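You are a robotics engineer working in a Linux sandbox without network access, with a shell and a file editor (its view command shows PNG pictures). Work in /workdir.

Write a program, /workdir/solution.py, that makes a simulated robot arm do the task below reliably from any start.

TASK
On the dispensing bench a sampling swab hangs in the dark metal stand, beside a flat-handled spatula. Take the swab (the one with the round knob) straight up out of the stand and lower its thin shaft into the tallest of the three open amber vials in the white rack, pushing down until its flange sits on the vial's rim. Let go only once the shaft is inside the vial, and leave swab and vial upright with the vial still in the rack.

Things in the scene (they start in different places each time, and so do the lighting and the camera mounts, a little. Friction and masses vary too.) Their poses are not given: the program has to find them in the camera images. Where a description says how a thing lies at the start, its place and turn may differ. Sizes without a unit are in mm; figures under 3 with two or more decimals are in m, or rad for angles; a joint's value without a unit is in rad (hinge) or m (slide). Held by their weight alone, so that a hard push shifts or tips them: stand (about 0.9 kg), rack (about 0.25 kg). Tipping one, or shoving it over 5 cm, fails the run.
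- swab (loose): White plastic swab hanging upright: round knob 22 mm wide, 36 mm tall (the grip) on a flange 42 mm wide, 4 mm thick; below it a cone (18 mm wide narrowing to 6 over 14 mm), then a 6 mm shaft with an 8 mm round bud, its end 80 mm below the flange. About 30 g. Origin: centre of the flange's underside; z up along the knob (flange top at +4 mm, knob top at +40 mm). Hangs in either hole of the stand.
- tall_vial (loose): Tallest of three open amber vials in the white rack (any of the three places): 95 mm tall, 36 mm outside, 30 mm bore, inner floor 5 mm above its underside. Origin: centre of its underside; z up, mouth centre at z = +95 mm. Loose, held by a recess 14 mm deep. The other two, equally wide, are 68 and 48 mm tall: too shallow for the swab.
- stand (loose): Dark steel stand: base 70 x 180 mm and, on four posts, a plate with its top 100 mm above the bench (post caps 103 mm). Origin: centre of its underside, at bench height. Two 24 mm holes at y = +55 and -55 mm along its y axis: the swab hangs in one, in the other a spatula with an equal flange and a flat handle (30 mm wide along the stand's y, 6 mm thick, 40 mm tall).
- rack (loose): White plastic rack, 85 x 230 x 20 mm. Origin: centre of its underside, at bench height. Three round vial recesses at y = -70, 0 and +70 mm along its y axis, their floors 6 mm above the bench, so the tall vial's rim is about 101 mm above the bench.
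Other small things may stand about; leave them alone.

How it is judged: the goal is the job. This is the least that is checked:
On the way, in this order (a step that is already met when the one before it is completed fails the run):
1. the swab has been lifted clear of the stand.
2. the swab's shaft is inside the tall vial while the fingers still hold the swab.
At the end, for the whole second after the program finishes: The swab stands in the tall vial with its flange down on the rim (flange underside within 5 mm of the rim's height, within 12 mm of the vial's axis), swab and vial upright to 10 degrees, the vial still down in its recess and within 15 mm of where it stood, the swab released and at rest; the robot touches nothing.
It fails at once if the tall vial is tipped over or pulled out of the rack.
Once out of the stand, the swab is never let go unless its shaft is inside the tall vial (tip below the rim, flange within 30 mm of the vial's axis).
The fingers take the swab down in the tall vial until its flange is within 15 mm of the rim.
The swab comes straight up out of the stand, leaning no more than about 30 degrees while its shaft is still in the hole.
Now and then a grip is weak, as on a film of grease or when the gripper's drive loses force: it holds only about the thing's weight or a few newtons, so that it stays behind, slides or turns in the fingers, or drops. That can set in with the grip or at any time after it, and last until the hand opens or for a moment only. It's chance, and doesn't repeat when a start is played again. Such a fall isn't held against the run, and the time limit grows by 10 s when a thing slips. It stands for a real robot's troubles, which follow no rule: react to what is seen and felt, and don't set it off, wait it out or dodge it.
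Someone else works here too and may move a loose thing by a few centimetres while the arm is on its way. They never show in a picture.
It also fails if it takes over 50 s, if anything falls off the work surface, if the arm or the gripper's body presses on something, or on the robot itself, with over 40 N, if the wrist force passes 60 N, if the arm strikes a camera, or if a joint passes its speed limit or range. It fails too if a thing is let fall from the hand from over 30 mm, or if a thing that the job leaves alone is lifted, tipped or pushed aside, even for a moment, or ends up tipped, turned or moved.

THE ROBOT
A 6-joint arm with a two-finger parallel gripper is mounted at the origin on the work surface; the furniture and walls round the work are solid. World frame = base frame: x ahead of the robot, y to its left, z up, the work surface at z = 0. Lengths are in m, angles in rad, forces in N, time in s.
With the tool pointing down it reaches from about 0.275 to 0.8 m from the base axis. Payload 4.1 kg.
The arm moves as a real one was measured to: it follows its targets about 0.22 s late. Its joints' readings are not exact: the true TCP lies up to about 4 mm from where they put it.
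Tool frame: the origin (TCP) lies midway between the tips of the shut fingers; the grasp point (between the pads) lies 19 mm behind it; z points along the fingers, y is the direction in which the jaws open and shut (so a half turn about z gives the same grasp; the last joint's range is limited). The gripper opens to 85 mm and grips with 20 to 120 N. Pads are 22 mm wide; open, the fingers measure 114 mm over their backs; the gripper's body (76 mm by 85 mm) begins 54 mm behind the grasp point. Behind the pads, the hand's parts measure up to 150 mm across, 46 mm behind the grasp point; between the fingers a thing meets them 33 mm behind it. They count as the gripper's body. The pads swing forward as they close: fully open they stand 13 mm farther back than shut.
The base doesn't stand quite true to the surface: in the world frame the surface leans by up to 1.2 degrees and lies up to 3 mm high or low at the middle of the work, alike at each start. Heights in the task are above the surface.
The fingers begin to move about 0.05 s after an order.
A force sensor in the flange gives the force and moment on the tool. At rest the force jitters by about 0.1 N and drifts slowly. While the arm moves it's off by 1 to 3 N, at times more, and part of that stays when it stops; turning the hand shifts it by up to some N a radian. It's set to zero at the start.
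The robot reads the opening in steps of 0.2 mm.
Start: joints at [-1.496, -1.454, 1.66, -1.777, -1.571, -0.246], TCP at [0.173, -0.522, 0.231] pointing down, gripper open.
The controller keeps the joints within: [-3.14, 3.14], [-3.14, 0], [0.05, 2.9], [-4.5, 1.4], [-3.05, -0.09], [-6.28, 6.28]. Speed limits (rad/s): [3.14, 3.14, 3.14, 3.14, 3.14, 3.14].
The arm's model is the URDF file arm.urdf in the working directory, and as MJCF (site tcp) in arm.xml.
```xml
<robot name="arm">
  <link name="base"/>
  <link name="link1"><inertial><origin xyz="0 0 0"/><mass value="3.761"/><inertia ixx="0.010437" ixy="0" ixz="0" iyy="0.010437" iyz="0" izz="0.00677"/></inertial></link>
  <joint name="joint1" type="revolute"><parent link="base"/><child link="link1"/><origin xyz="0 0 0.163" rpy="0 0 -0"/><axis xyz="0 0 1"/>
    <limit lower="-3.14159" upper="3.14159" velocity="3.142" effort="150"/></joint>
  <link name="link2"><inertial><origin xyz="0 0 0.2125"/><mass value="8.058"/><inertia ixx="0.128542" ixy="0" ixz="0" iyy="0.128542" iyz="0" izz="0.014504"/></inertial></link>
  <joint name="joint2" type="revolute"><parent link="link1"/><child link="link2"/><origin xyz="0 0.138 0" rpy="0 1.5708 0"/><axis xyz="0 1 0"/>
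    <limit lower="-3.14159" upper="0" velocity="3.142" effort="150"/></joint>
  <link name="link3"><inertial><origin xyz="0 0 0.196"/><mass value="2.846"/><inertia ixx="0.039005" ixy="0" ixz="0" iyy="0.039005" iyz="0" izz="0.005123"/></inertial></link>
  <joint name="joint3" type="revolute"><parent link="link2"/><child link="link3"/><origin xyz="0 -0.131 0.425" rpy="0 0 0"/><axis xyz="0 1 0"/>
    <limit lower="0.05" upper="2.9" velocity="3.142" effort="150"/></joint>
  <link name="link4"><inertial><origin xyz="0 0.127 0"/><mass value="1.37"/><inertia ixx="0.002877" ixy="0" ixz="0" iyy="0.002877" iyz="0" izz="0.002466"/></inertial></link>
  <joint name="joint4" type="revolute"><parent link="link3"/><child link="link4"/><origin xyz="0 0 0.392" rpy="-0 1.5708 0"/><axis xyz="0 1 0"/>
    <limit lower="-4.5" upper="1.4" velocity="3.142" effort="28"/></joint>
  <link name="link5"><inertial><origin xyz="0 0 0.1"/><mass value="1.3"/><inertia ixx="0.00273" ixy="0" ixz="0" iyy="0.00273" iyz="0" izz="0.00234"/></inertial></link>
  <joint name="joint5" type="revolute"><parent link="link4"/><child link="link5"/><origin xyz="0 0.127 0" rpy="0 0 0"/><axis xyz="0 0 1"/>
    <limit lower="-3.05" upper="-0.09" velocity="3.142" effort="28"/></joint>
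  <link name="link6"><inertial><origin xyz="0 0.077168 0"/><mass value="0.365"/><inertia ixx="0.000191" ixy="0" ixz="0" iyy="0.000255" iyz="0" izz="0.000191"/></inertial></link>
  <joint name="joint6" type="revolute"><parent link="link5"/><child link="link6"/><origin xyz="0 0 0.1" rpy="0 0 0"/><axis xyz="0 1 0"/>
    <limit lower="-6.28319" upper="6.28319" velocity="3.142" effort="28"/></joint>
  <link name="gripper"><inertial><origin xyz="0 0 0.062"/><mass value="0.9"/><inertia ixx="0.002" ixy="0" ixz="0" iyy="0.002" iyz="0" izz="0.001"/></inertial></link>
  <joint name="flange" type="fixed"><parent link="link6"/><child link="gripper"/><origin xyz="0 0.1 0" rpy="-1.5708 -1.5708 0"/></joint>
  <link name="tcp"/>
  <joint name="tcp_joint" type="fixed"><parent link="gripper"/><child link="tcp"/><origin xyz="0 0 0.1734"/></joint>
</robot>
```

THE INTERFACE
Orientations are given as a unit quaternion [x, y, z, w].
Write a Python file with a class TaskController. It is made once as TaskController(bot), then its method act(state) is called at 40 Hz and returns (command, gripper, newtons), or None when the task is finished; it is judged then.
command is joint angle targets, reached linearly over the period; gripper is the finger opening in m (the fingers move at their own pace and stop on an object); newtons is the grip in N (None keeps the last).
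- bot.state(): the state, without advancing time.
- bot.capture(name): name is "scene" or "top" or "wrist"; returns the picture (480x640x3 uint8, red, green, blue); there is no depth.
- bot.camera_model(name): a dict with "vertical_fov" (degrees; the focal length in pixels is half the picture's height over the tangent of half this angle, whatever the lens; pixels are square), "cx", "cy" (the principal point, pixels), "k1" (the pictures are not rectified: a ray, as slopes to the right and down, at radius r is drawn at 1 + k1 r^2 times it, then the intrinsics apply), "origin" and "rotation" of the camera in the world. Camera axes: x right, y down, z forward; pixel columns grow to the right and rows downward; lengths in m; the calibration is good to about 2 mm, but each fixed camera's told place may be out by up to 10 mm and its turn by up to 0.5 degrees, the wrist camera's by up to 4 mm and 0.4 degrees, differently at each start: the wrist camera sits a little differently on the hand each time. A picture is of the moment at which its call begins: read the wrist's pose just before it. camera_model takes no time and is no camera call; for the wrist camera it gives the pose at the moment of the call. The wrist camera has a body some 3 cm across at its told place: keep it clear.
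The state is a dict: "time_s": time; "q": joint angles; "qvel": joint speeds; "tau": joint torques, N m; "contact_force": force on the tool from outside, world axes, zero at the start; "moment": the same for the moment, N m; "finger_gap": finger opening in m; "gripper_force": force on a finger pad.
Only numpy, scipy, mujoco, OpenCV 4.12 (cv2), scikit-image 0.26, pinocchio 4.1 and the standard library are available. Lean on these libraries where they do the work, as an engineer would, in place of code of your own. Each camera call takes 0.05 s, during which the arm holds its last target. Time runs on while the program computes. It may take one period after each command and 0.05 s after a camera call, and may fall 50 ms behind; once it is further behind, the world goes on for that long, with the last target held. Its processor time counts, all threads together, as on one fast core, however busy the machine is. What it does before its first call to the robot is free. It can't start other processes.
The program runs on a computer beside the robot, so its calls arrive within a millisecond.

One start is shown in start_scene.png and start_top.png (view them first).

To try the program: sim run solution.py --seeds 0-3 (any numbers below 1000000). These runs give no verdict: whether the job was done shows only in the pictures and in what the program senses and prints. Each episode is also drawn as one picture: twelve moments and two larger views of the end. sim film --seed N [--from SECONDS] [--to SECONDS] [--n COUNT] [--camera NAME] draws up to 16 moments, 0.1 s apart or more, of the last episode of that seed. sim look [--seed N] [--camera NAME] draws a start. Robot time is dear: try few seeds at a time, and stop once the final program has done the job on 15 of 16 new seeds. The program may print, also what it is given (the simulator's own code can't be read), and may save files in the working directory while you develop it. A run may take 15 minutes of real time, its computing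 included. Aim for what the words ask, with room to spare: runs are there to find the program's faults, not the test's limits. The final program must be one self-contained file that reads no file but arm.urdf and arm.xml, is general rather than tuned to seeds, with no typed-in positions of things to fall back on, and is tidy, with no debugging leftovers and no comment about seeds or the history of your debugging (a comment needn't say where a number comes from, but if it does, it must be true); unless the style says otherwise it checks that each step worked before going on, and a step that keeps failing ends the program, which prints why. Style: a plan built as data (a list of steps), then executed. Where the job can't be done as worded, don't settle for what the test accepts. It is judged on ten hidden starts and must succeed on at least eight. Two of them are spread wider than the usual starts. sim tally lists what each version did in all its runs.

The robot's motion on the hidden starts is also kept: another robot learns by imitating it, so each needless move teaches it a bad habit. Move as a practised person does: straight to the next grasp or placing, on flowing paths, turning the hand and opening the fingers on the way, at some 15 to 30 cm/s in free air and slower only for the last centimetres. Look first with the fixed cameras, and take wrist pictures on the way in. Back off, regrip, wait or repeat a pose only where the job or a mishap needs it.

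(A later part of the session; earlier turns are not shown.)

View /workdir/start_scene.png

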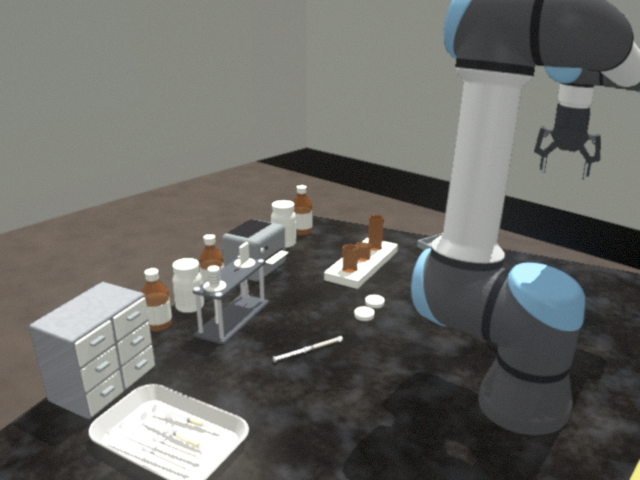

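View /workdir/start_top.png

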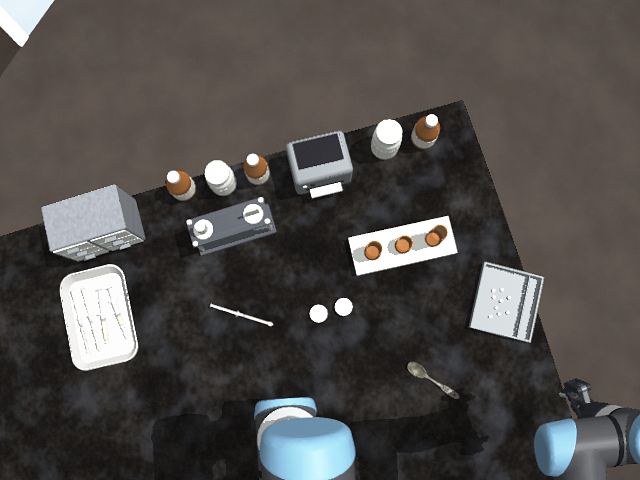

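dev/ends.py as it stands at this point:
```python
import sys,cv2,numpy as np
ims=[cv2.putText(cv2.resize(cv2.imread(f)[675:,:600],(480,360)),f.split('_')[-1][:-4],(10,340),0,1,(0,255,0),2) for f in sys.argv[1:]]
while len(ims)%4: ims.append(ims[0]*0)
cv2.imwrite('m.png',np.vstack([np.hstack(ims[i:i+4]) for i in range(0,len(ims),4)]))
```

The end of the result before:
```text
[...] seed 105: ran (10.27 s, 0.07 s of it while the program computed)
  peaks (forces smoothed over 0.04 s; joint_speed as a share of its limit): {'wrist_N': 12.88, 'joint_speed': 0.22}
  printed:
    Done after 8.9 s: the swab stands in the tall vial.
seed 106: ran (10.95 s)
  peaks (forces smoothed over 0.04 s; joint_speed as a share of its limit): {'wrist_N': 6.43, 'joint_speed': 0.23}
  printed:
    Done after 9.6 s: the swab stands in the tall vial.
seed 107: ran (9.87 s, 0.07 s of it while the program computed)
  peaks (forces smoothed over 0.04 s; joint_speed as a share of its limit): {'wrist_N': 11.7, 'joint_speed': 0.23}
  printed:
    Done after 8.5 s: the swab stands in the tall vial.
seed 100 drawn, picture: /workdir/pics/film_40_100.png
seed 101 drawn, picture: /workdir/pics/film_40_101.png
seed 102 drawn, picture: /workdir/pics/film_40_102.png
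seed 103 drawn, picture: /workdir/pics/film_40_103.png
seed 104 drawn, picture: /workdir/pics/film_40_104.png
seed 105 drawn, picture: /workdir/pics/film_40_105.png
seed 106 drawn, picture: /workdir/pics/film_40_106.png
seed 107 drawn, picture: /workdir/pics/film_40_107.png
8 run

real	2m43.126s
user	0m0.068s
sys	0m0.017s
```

```bash
cd /workdir; python3 dev/ends.py pics/film_40_*; sim tally | tail -3
```

View /workdir/m.png

```text
version 13, dev/f_vial.py: 2 runs, on seeds 21,26; peak wrist force 14 N, highest fall 38 mm, largest shift of a thing to be left alone 0 mm
version 14, dev/f_drop.py: 3 runs, on seeds 27-29; peak wrist force 4 N, highest fall 139 mm, largest shift of a thing to be left alone 62 mm
version 15, solution.py as it stands: 8 runs, on seeds 100-107; peak wrist force 15 N, highest fall 0 mm, largest shift of a thing to be left alone 0 mm
```

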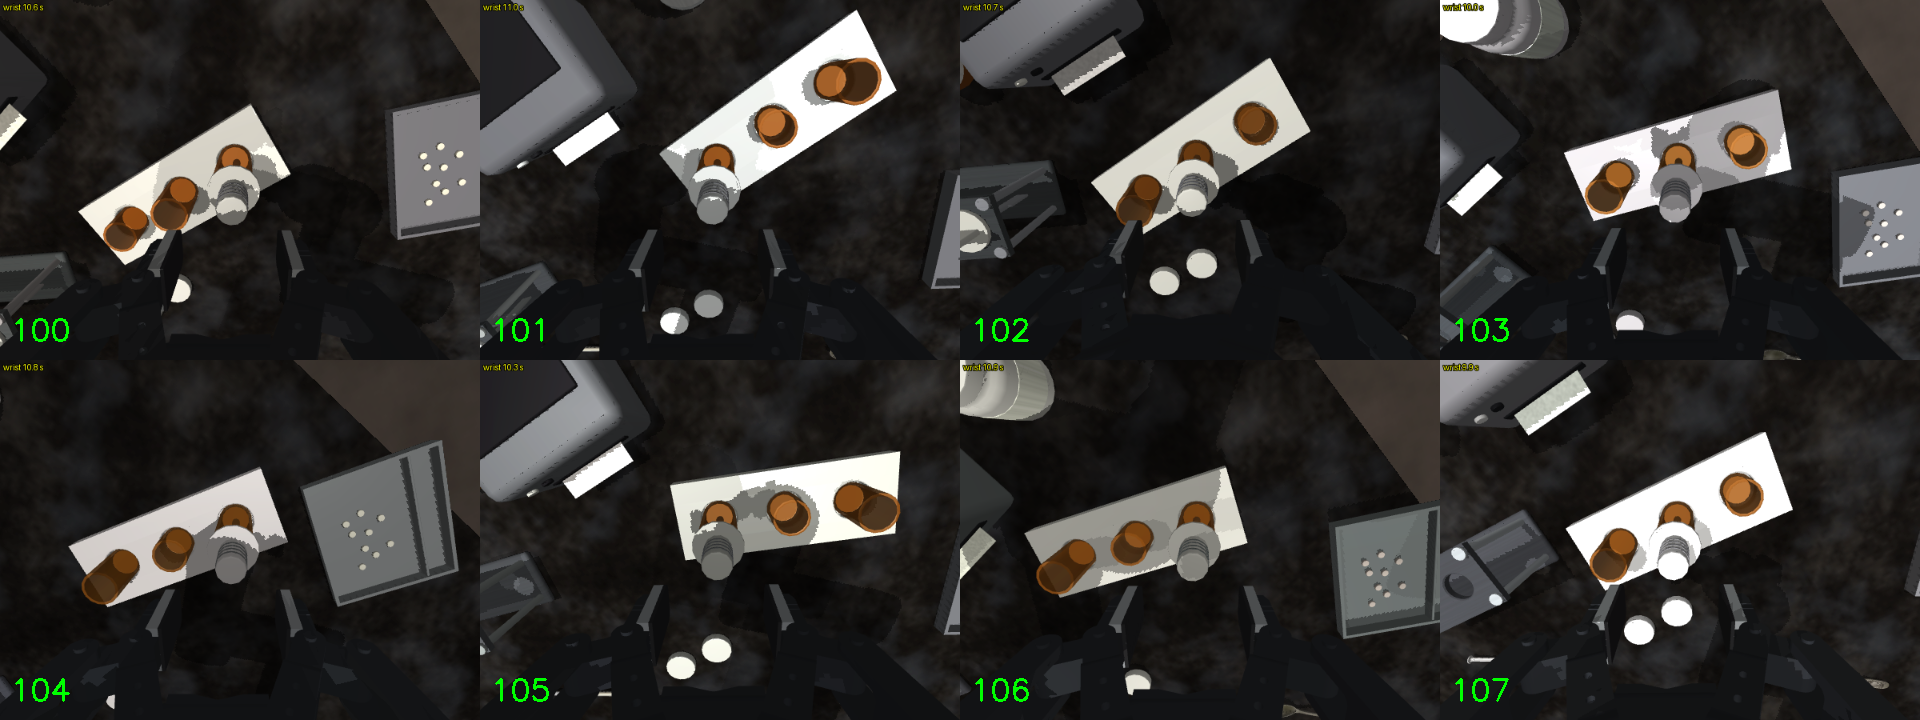

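```bash
cd /workdir; sim film --seed 29 --from 5.6 --to 20 --n 16 --camera scene; python3 -c "
import cv2,numpy as np
cv2.imwrite('m.png',np.hstack([cv2.imread(f'pics/film_32_{s}.png')[675:,600:] for s in (27,28,29)]))"; ls -t pics | head -1
```

View /workdir/m.png

```text
picture: /workdir/pics/part_2_29.png
part_2_29.png
```

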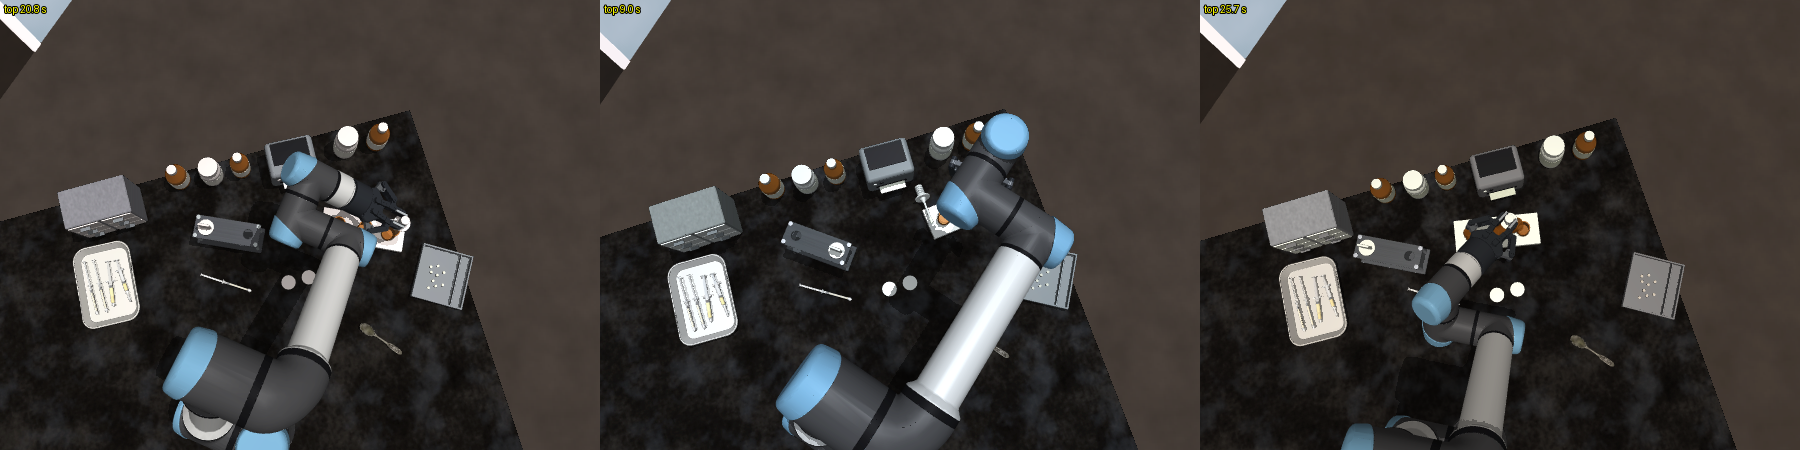

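```bash
cd /workdir; for f in 84394879 21619420; do python3 dev/rep.py data/run_$f.pkl | sed -n '1,16p' | cut -c1-100; done; sim film --seed 29 --from 0 --to 7.5 --n 12 --camera top; ls -t pics | head -1
```

View /workdir/pics/part_2_29.png

```text
2 0.10 [ 173.4 -521.9  231.3] swab [496.  56. 100.] mouth [ 521.6 -322.9  101. ] - held [ 0.  0. 14.
3 1.90 [ 387.6 -141.4  230.1] swab [496.  56. 100.] mouth [ 521.6 -322.9  101. ] - held [ 0.  0. 14.
4 2.15 [420.9 -81.8 230.2] swab [491.8  53.5 100. ] mouth [ 521.6 -322.9  101. ] - held [ 0.  0. 14.
5 2.40 [454.2 -21.1 229.5] swab [491.8  53.5 100. ] mouth [ 521.6 -322.9  101. ] - held [ 0.  0. 14.
6 2.65 [479.2  27.2 207.2] swab [491.3  58.3  92.1] mouth [ 521.6 -322.9  101. ] T held [ 0.  0. 14.
7 2.90 [490.   51.7 172. ] swab [490.8  58.1  92.3] mouth [ 521.6 -322.9  101. ] T held [ 0.  0. 14.
8 3.15 [491.3  57.9 140.2] swab [490.8  58.3  93.2] mouth [ 521.6 -322.9  101. ] T held [ 0.  0. 14.
9 3.88 [490.9  58.2 107.5] swab [490.8  58.3  93.2] mouth [ 521.6 -322.9  101. ] - held [ 0.1  0.3 1
10 4.12 [490.6  58.3 118. ] swab [490.8  58.3  93.2] mouth [ 521.6 -322.9  101. ] - held [ 0.4  0.3 
11 4.38 [491.4  58.2 163.3] swab [490.8  58.3  93.2] mouth [ 521.6 -322.9  101. ] - held [ 0.3  0.2 
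12 4.62 [491.6  58.  213.1] swab [490.8  58.3  93.2] mouth [ 521.6 -322.9  101. ] - held [ 0.4  0.5 
13 4.88 [493.   40.  251.3] swab [490.8  58.3  93.2] mouth [ 521.6 -322.9  101. ] - held [ 0.4  0.4 
14 5.12 [498.1 -19.1 263.4] swab [490.8  58.3  93.2] mouth [ 521.6 -322.9  101. ] - held [ 0.4  0.5 
15 5.38 [503.7 -88.8 264.1] swab [490.8  58.3  93.2] mouth [ 521.6 -322.9  101. ] - held [ 0.4  0.4 
16 5.62 [ 509.2 -158.6  264.3] swab [490.8  58.3  93.2] mouth [ 513.1 -324.8  101. ] - held [ 0.4  0
17 5.88 [ 512.7 -228.5  264.3] swab [490.8  58.3  93.2] mouth [ 512.6 -323.   101. ] - held [ 0.4  0
2 0.10 [ 173.4 -521.9  231.3] swab [504. 194. 100.] mouth [ 585.3 -253.3  101. ] - held [ 0.  0. 14.
3 2.35 [410.7 -12.2 230.3] swab [504. 194. 100.] mouth [ 585.3 -253.3  101. ] - held [ 0.  0. 14.] [
4 2.60 [439.3  49.9 230.4] swab [510.4 182.5 100. ] mouth [ 585.3 -253.3  101. ] - held [ 0.  0. 14.
5 2.85 [470.6 111.5 230. ] swab [510.8 182.8 100. ] mouth [ 585.3 -253.3  101. ] - held [ 0.  0. 14.
6 3.10 [497.5 158.  207.3] swab [509.3 183.9  91.6] mouth [ 585.3 -253.3  101. ] T held [ 0.  0. 14.
7 3.35 [508.6 179.9 170.3] swab [508.1 183.7  90.3] mouth [ 585.3 -253.3  101. ] T held [ 0.  0. 14.
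8 3.60 [508.9 183.7 138.1] swab [508.3 183.9  92. ] mouth [ 585.3 -253.3  101. ] T held [ 0.  0. 14.
9 4.30 [508.5 183.9 106.3] swab [508.3 183.9  92. ] mouth [ 585.3 -253.3  101. ] - held [ 0.   0.3 1
10 4.55 [508.1 183.9 116.8] swab [508.3 183.9  92. ] mouth [ 585.3 -253.3  101. ] - held [-0.1  0.2 
11 4.80 [508.9 184.  162.1] swab [508.3 183.9  92. ] mouth [ 585.3 -253.3  101. ] - held [-0.3  0.2 
12 5.05 [509.1 183.8 211.9] swab [508.3 183.9  92. ] mouth [ 585.3 -253.3  101. ] - held [-0.3  0.3 
13 5.30 [512.2 166.  250.8] swab [508.3 183.9  92. ] mouth [ 585.3 -253.3  101. ] - held [-0.3  0.3 
14 5.55 [522.9 107.5 263.6] swab [508.3 183.9  92. ] mouth [ 585.3 -253.3  101. ] - held [-0.8  0.1 
15 5.80 [535.1  38.6 264.3] swab [508.3 183.9  92. ] mouth [ 585.3 -253.3  101. ] - held [-0.3  0.5 
16 6.05 [547.3 -30.3 264.3] swab [508.3 183.9  92. ] mouth [ 589.1 -270.7  101. ] - held [-0.1  0.4 
17 6.30 [559.5 -99.2 264.4] swab [508.3 183.9  92. ] mouth [ 588.4 -270.1  101. ] - held [-0.1  0.4 
picture: /workdir/pics/part_3_29.png
part_3_29.png
```

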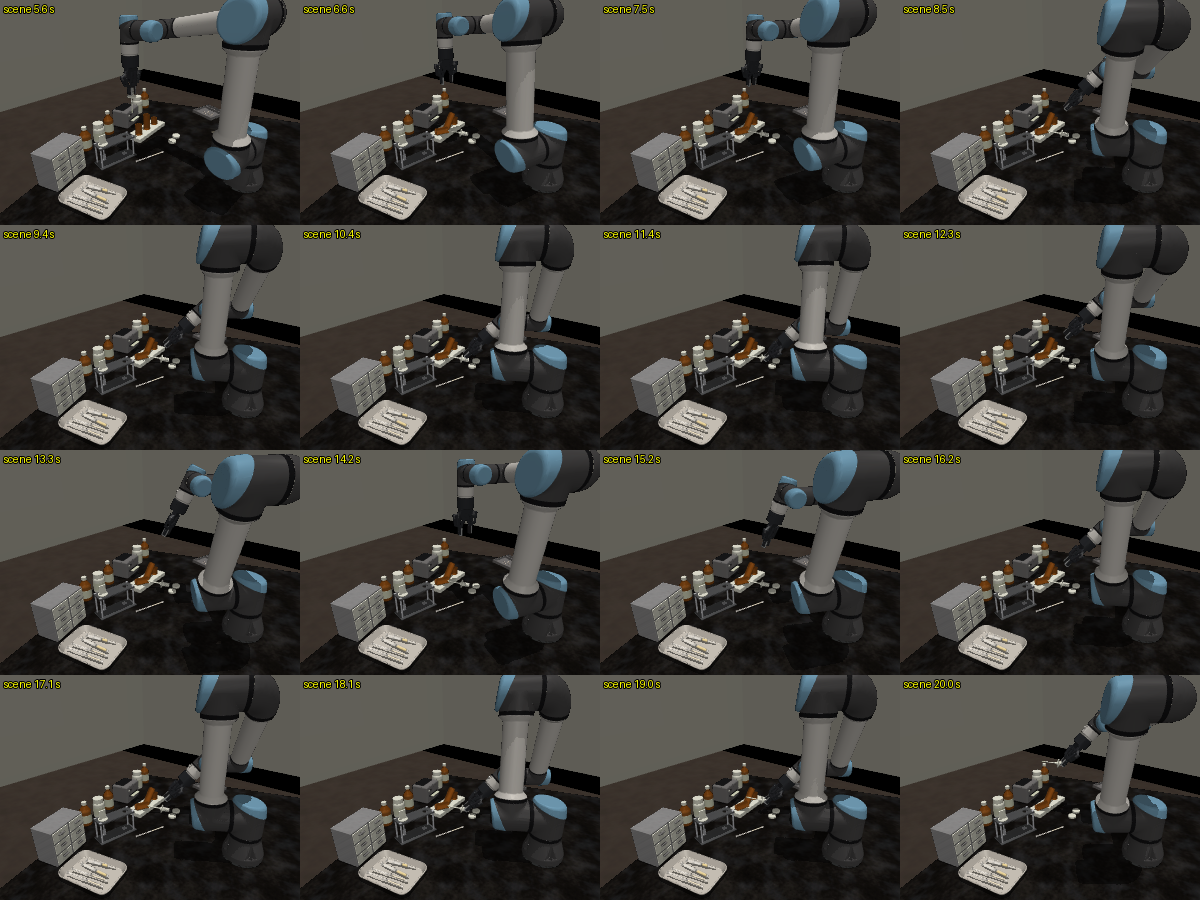

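```bash
cd /workdir; sim run solution.py --seeds 108-115 | grep -v drawn; sim run dev/f_drop.py --seeds 27; sim tally | tail -3; python3 dev/ends.py $(ls pics/film_*_10[89].png pics/film_*_11[0-5].png) $(ls -t pics/film_*_27.png | head -1)
```

View /workdir/m.png

```text
seed 108: ran (10.92 s)
  peaks (forces smoothed over 0.04 s; joint_speed as a share of its limit): {'wrist_N': 9.17, 'joint_speed': 0.22}
  printed:
    Done after 9.6 s: the swab stands in the tall vial.
seed 109: ran (11.42 s)
  peaks (forces smoothed over 0.04 s; joint_speed as a share of its limit): {'wrist_N': 9.78, 'joint_speed': 0.26}
  printed:
    Done after 10.1 s: the swab stands in the tall vial.
seed 110: ran (10.22 s)
  peaks (forces smoothed over 0.04 s; joint_speed as a share of its limit): {'wrist_N': 8.94, 'joint_speed': 0.24}
  printed:
    Done after 8.9 s: the swab stands in the tall vial.
seed 111: ran (10.87 s)
  peaks (forces smoothed over 0.04 s; joint_speed as a share of its limit): {'wrist_N': 6.48, 'joint_speed': 0.22}
  printed:
    Done after 9.5 s: the swab stands in the tall vial.
seed 112: ran (10.5 s)
  peaks (forces smoothed over 0.04 s; joint_speed as a share of its limit): {'wrist_N': 12.8, 'joint_speed': 0.27}
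  printed:
    Done after 9.2 s: the swab stands in the tall vial.
seed 113: ran (11.36 s, 0.08 s of it while the program computed)
  peaks (forces smoothed over 0.04 s; joint_speed as a share of its limit): {'wrist_N': 5.85, 'joint_speed': 0.24}
  printed:
    Done after 10.0 s: the swab stands in the tall vial.
seed 114: ran (10.7 s)
  peaks (forces smoothed over 0.04 s; joint_speed as a share of its limit): {'wrist_N': 6.34, 'joint_speed': 0.25}
  printed:
    Done after 9.3 s: the swab stands in the tall vial.
seed 115: ran (10.37 s)
  peaks (forces smoothed over 0.04 s; joint_speed as a share of its limit): {'wrist_N': 7.14, 'joint_speed': 0.23}
  printed:
    Done after 9.0 s: the swab stands in the tall vial.
8 run
seed 27: ran (19.22 s, 0.52 s of it while the program computed)
  peaks (forces smoothed over 0.04 s; joint_speed as a share of its limit): {'wrist_N': 6.07, 'joint_speed': 0.74}
  printed:
    inject drop 5.5417
    6.0 s, carry: the swab slipped out of the fingers
    Done after 17.9 s: the swab stands in the tall vial.
    data/run_67897536.pkl mount [-1.4044 -1.775  -1.6658]
seed 27 drawn, picture: /workdir/pics/film_49_27.png
1 run
version 14, dev/f_drop.py: 3 runs, on seeds 27-29; peak wrist force 4 N, highest fall 139 mm, largest shift of a thing to be left alone 62 mm
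version 15, solution.py as it stands: 16 runs, on seeds 100-115; peak wrist force 15 N, highest fall 0 mm, largest shift of a thing to be left alone 0 mm
version 16, dev/f_drop.py: 1 runs, on seeds 27; peak wrist force 6 N, highest fall 124 mm, largest shift of a thing to be left alone 1 mm
```

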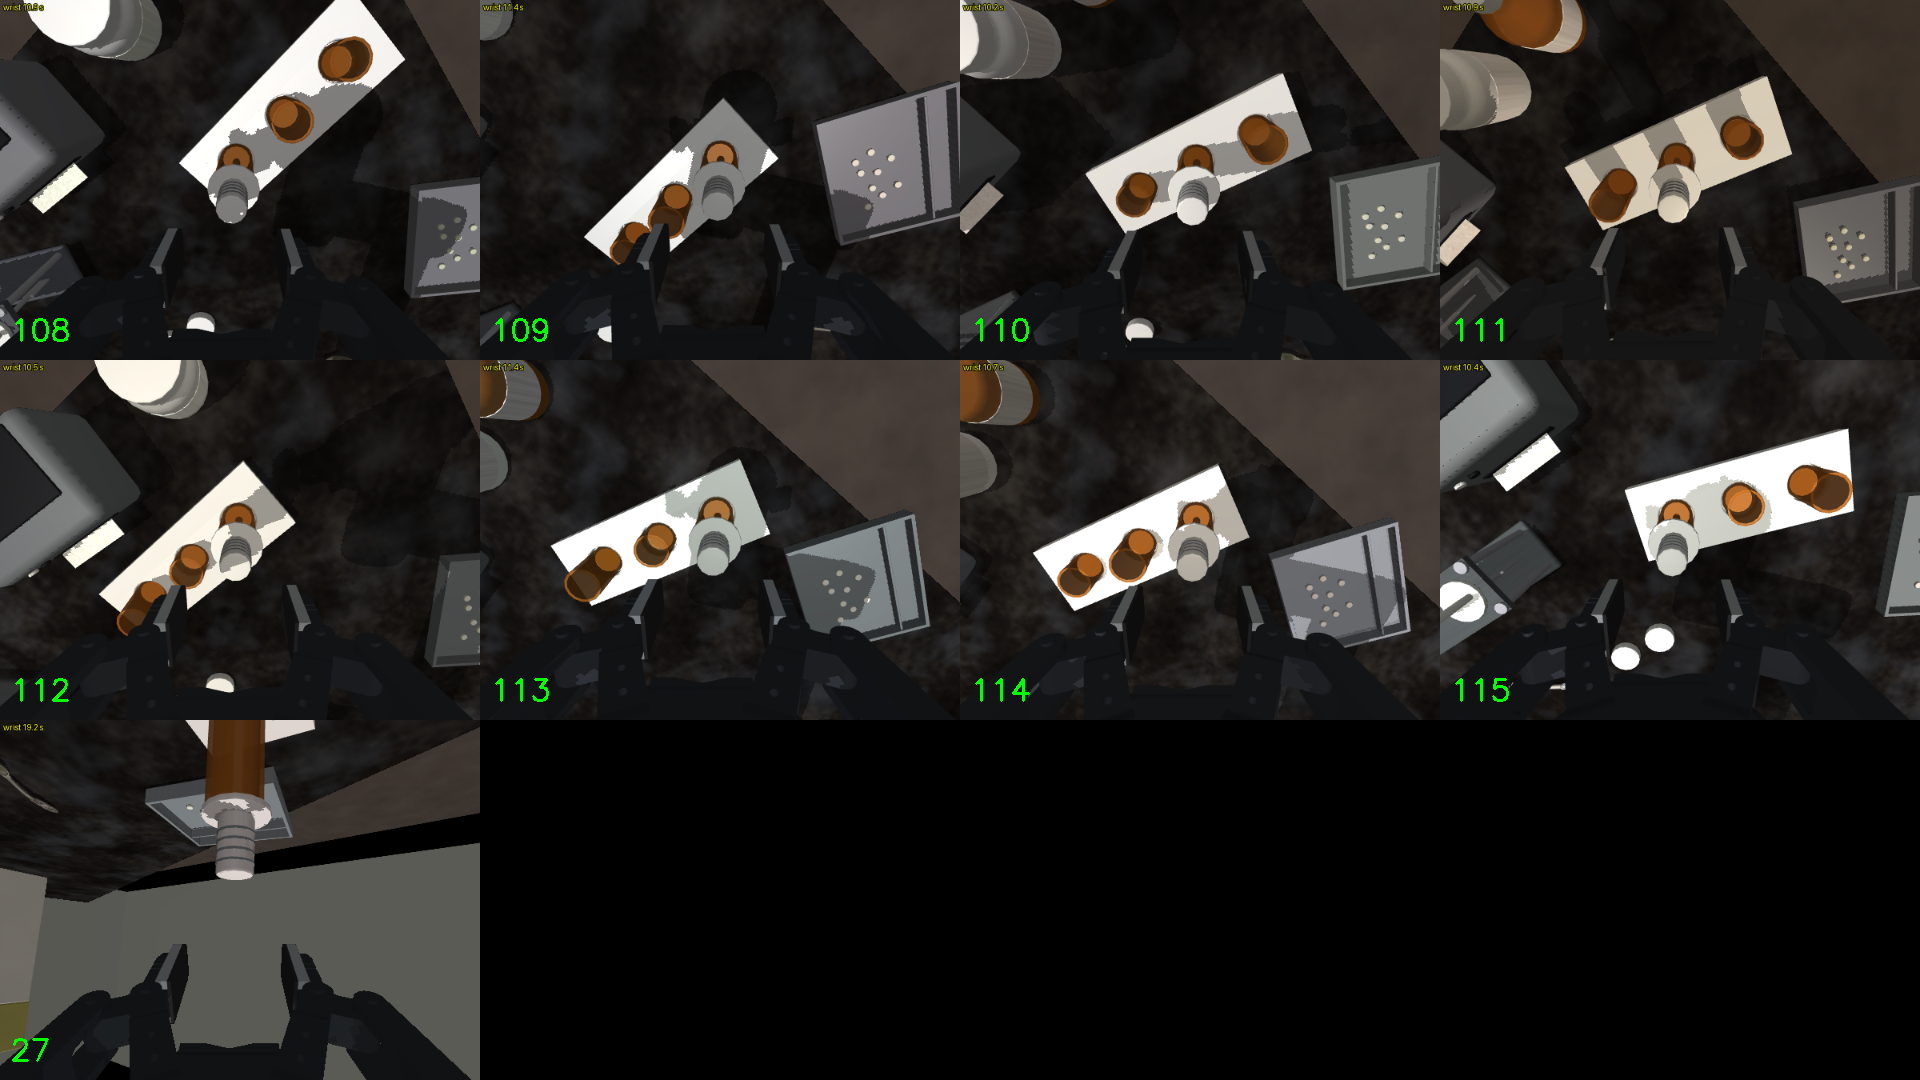

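```bash
cd /workdir; sim tally | tail -4; wc -l solution.py; grep -niE 'seed|debug|pickle|DBG|open\(' solution.py; grep -n 'print(\|from_xml_path' solution.py
```

```text
version 13, dev/f_vial.py: 2 runs, on seeds 21,26; peak wrist force 14 N, highest fall 38 mm, largest shift of a thing to be left alone 0 mm
version 14, dev/f_drop.py: 3 runs, on seeds 27-29; peak wrist force 4 N, highest fall 139 mm, largest shift of a thing to be left alone 62 mm
version 15, solution.py as it stands: 16 runs, on seeds 100-115; peak wrist force 15 N, highest fall 0 mm, largest shift of a thing to be left alone 0 mm
version 16, dev/f_drop.py: 1 runs, on seeds 27; peak wrist force 6 N, highest fall 124 mm, largest shift of a thing to be left alone 1 mm
1048 solution.py
465:        self.model = mujoco.MjModel.from_xml_path("arm.xml")
625:                print(f"{self.time:.1f} s, {step.name}: {mishap}")
628:                    print(f"Giving up at step '{step.name}' after {step.tries} tries: {mishap}.")
631:        print(f"Done after {self.time:.1f} s: the swab stands in the tall vial.")
840:            print("The fingertips are not clear in the picture; using the wrist camera's told place.")
```

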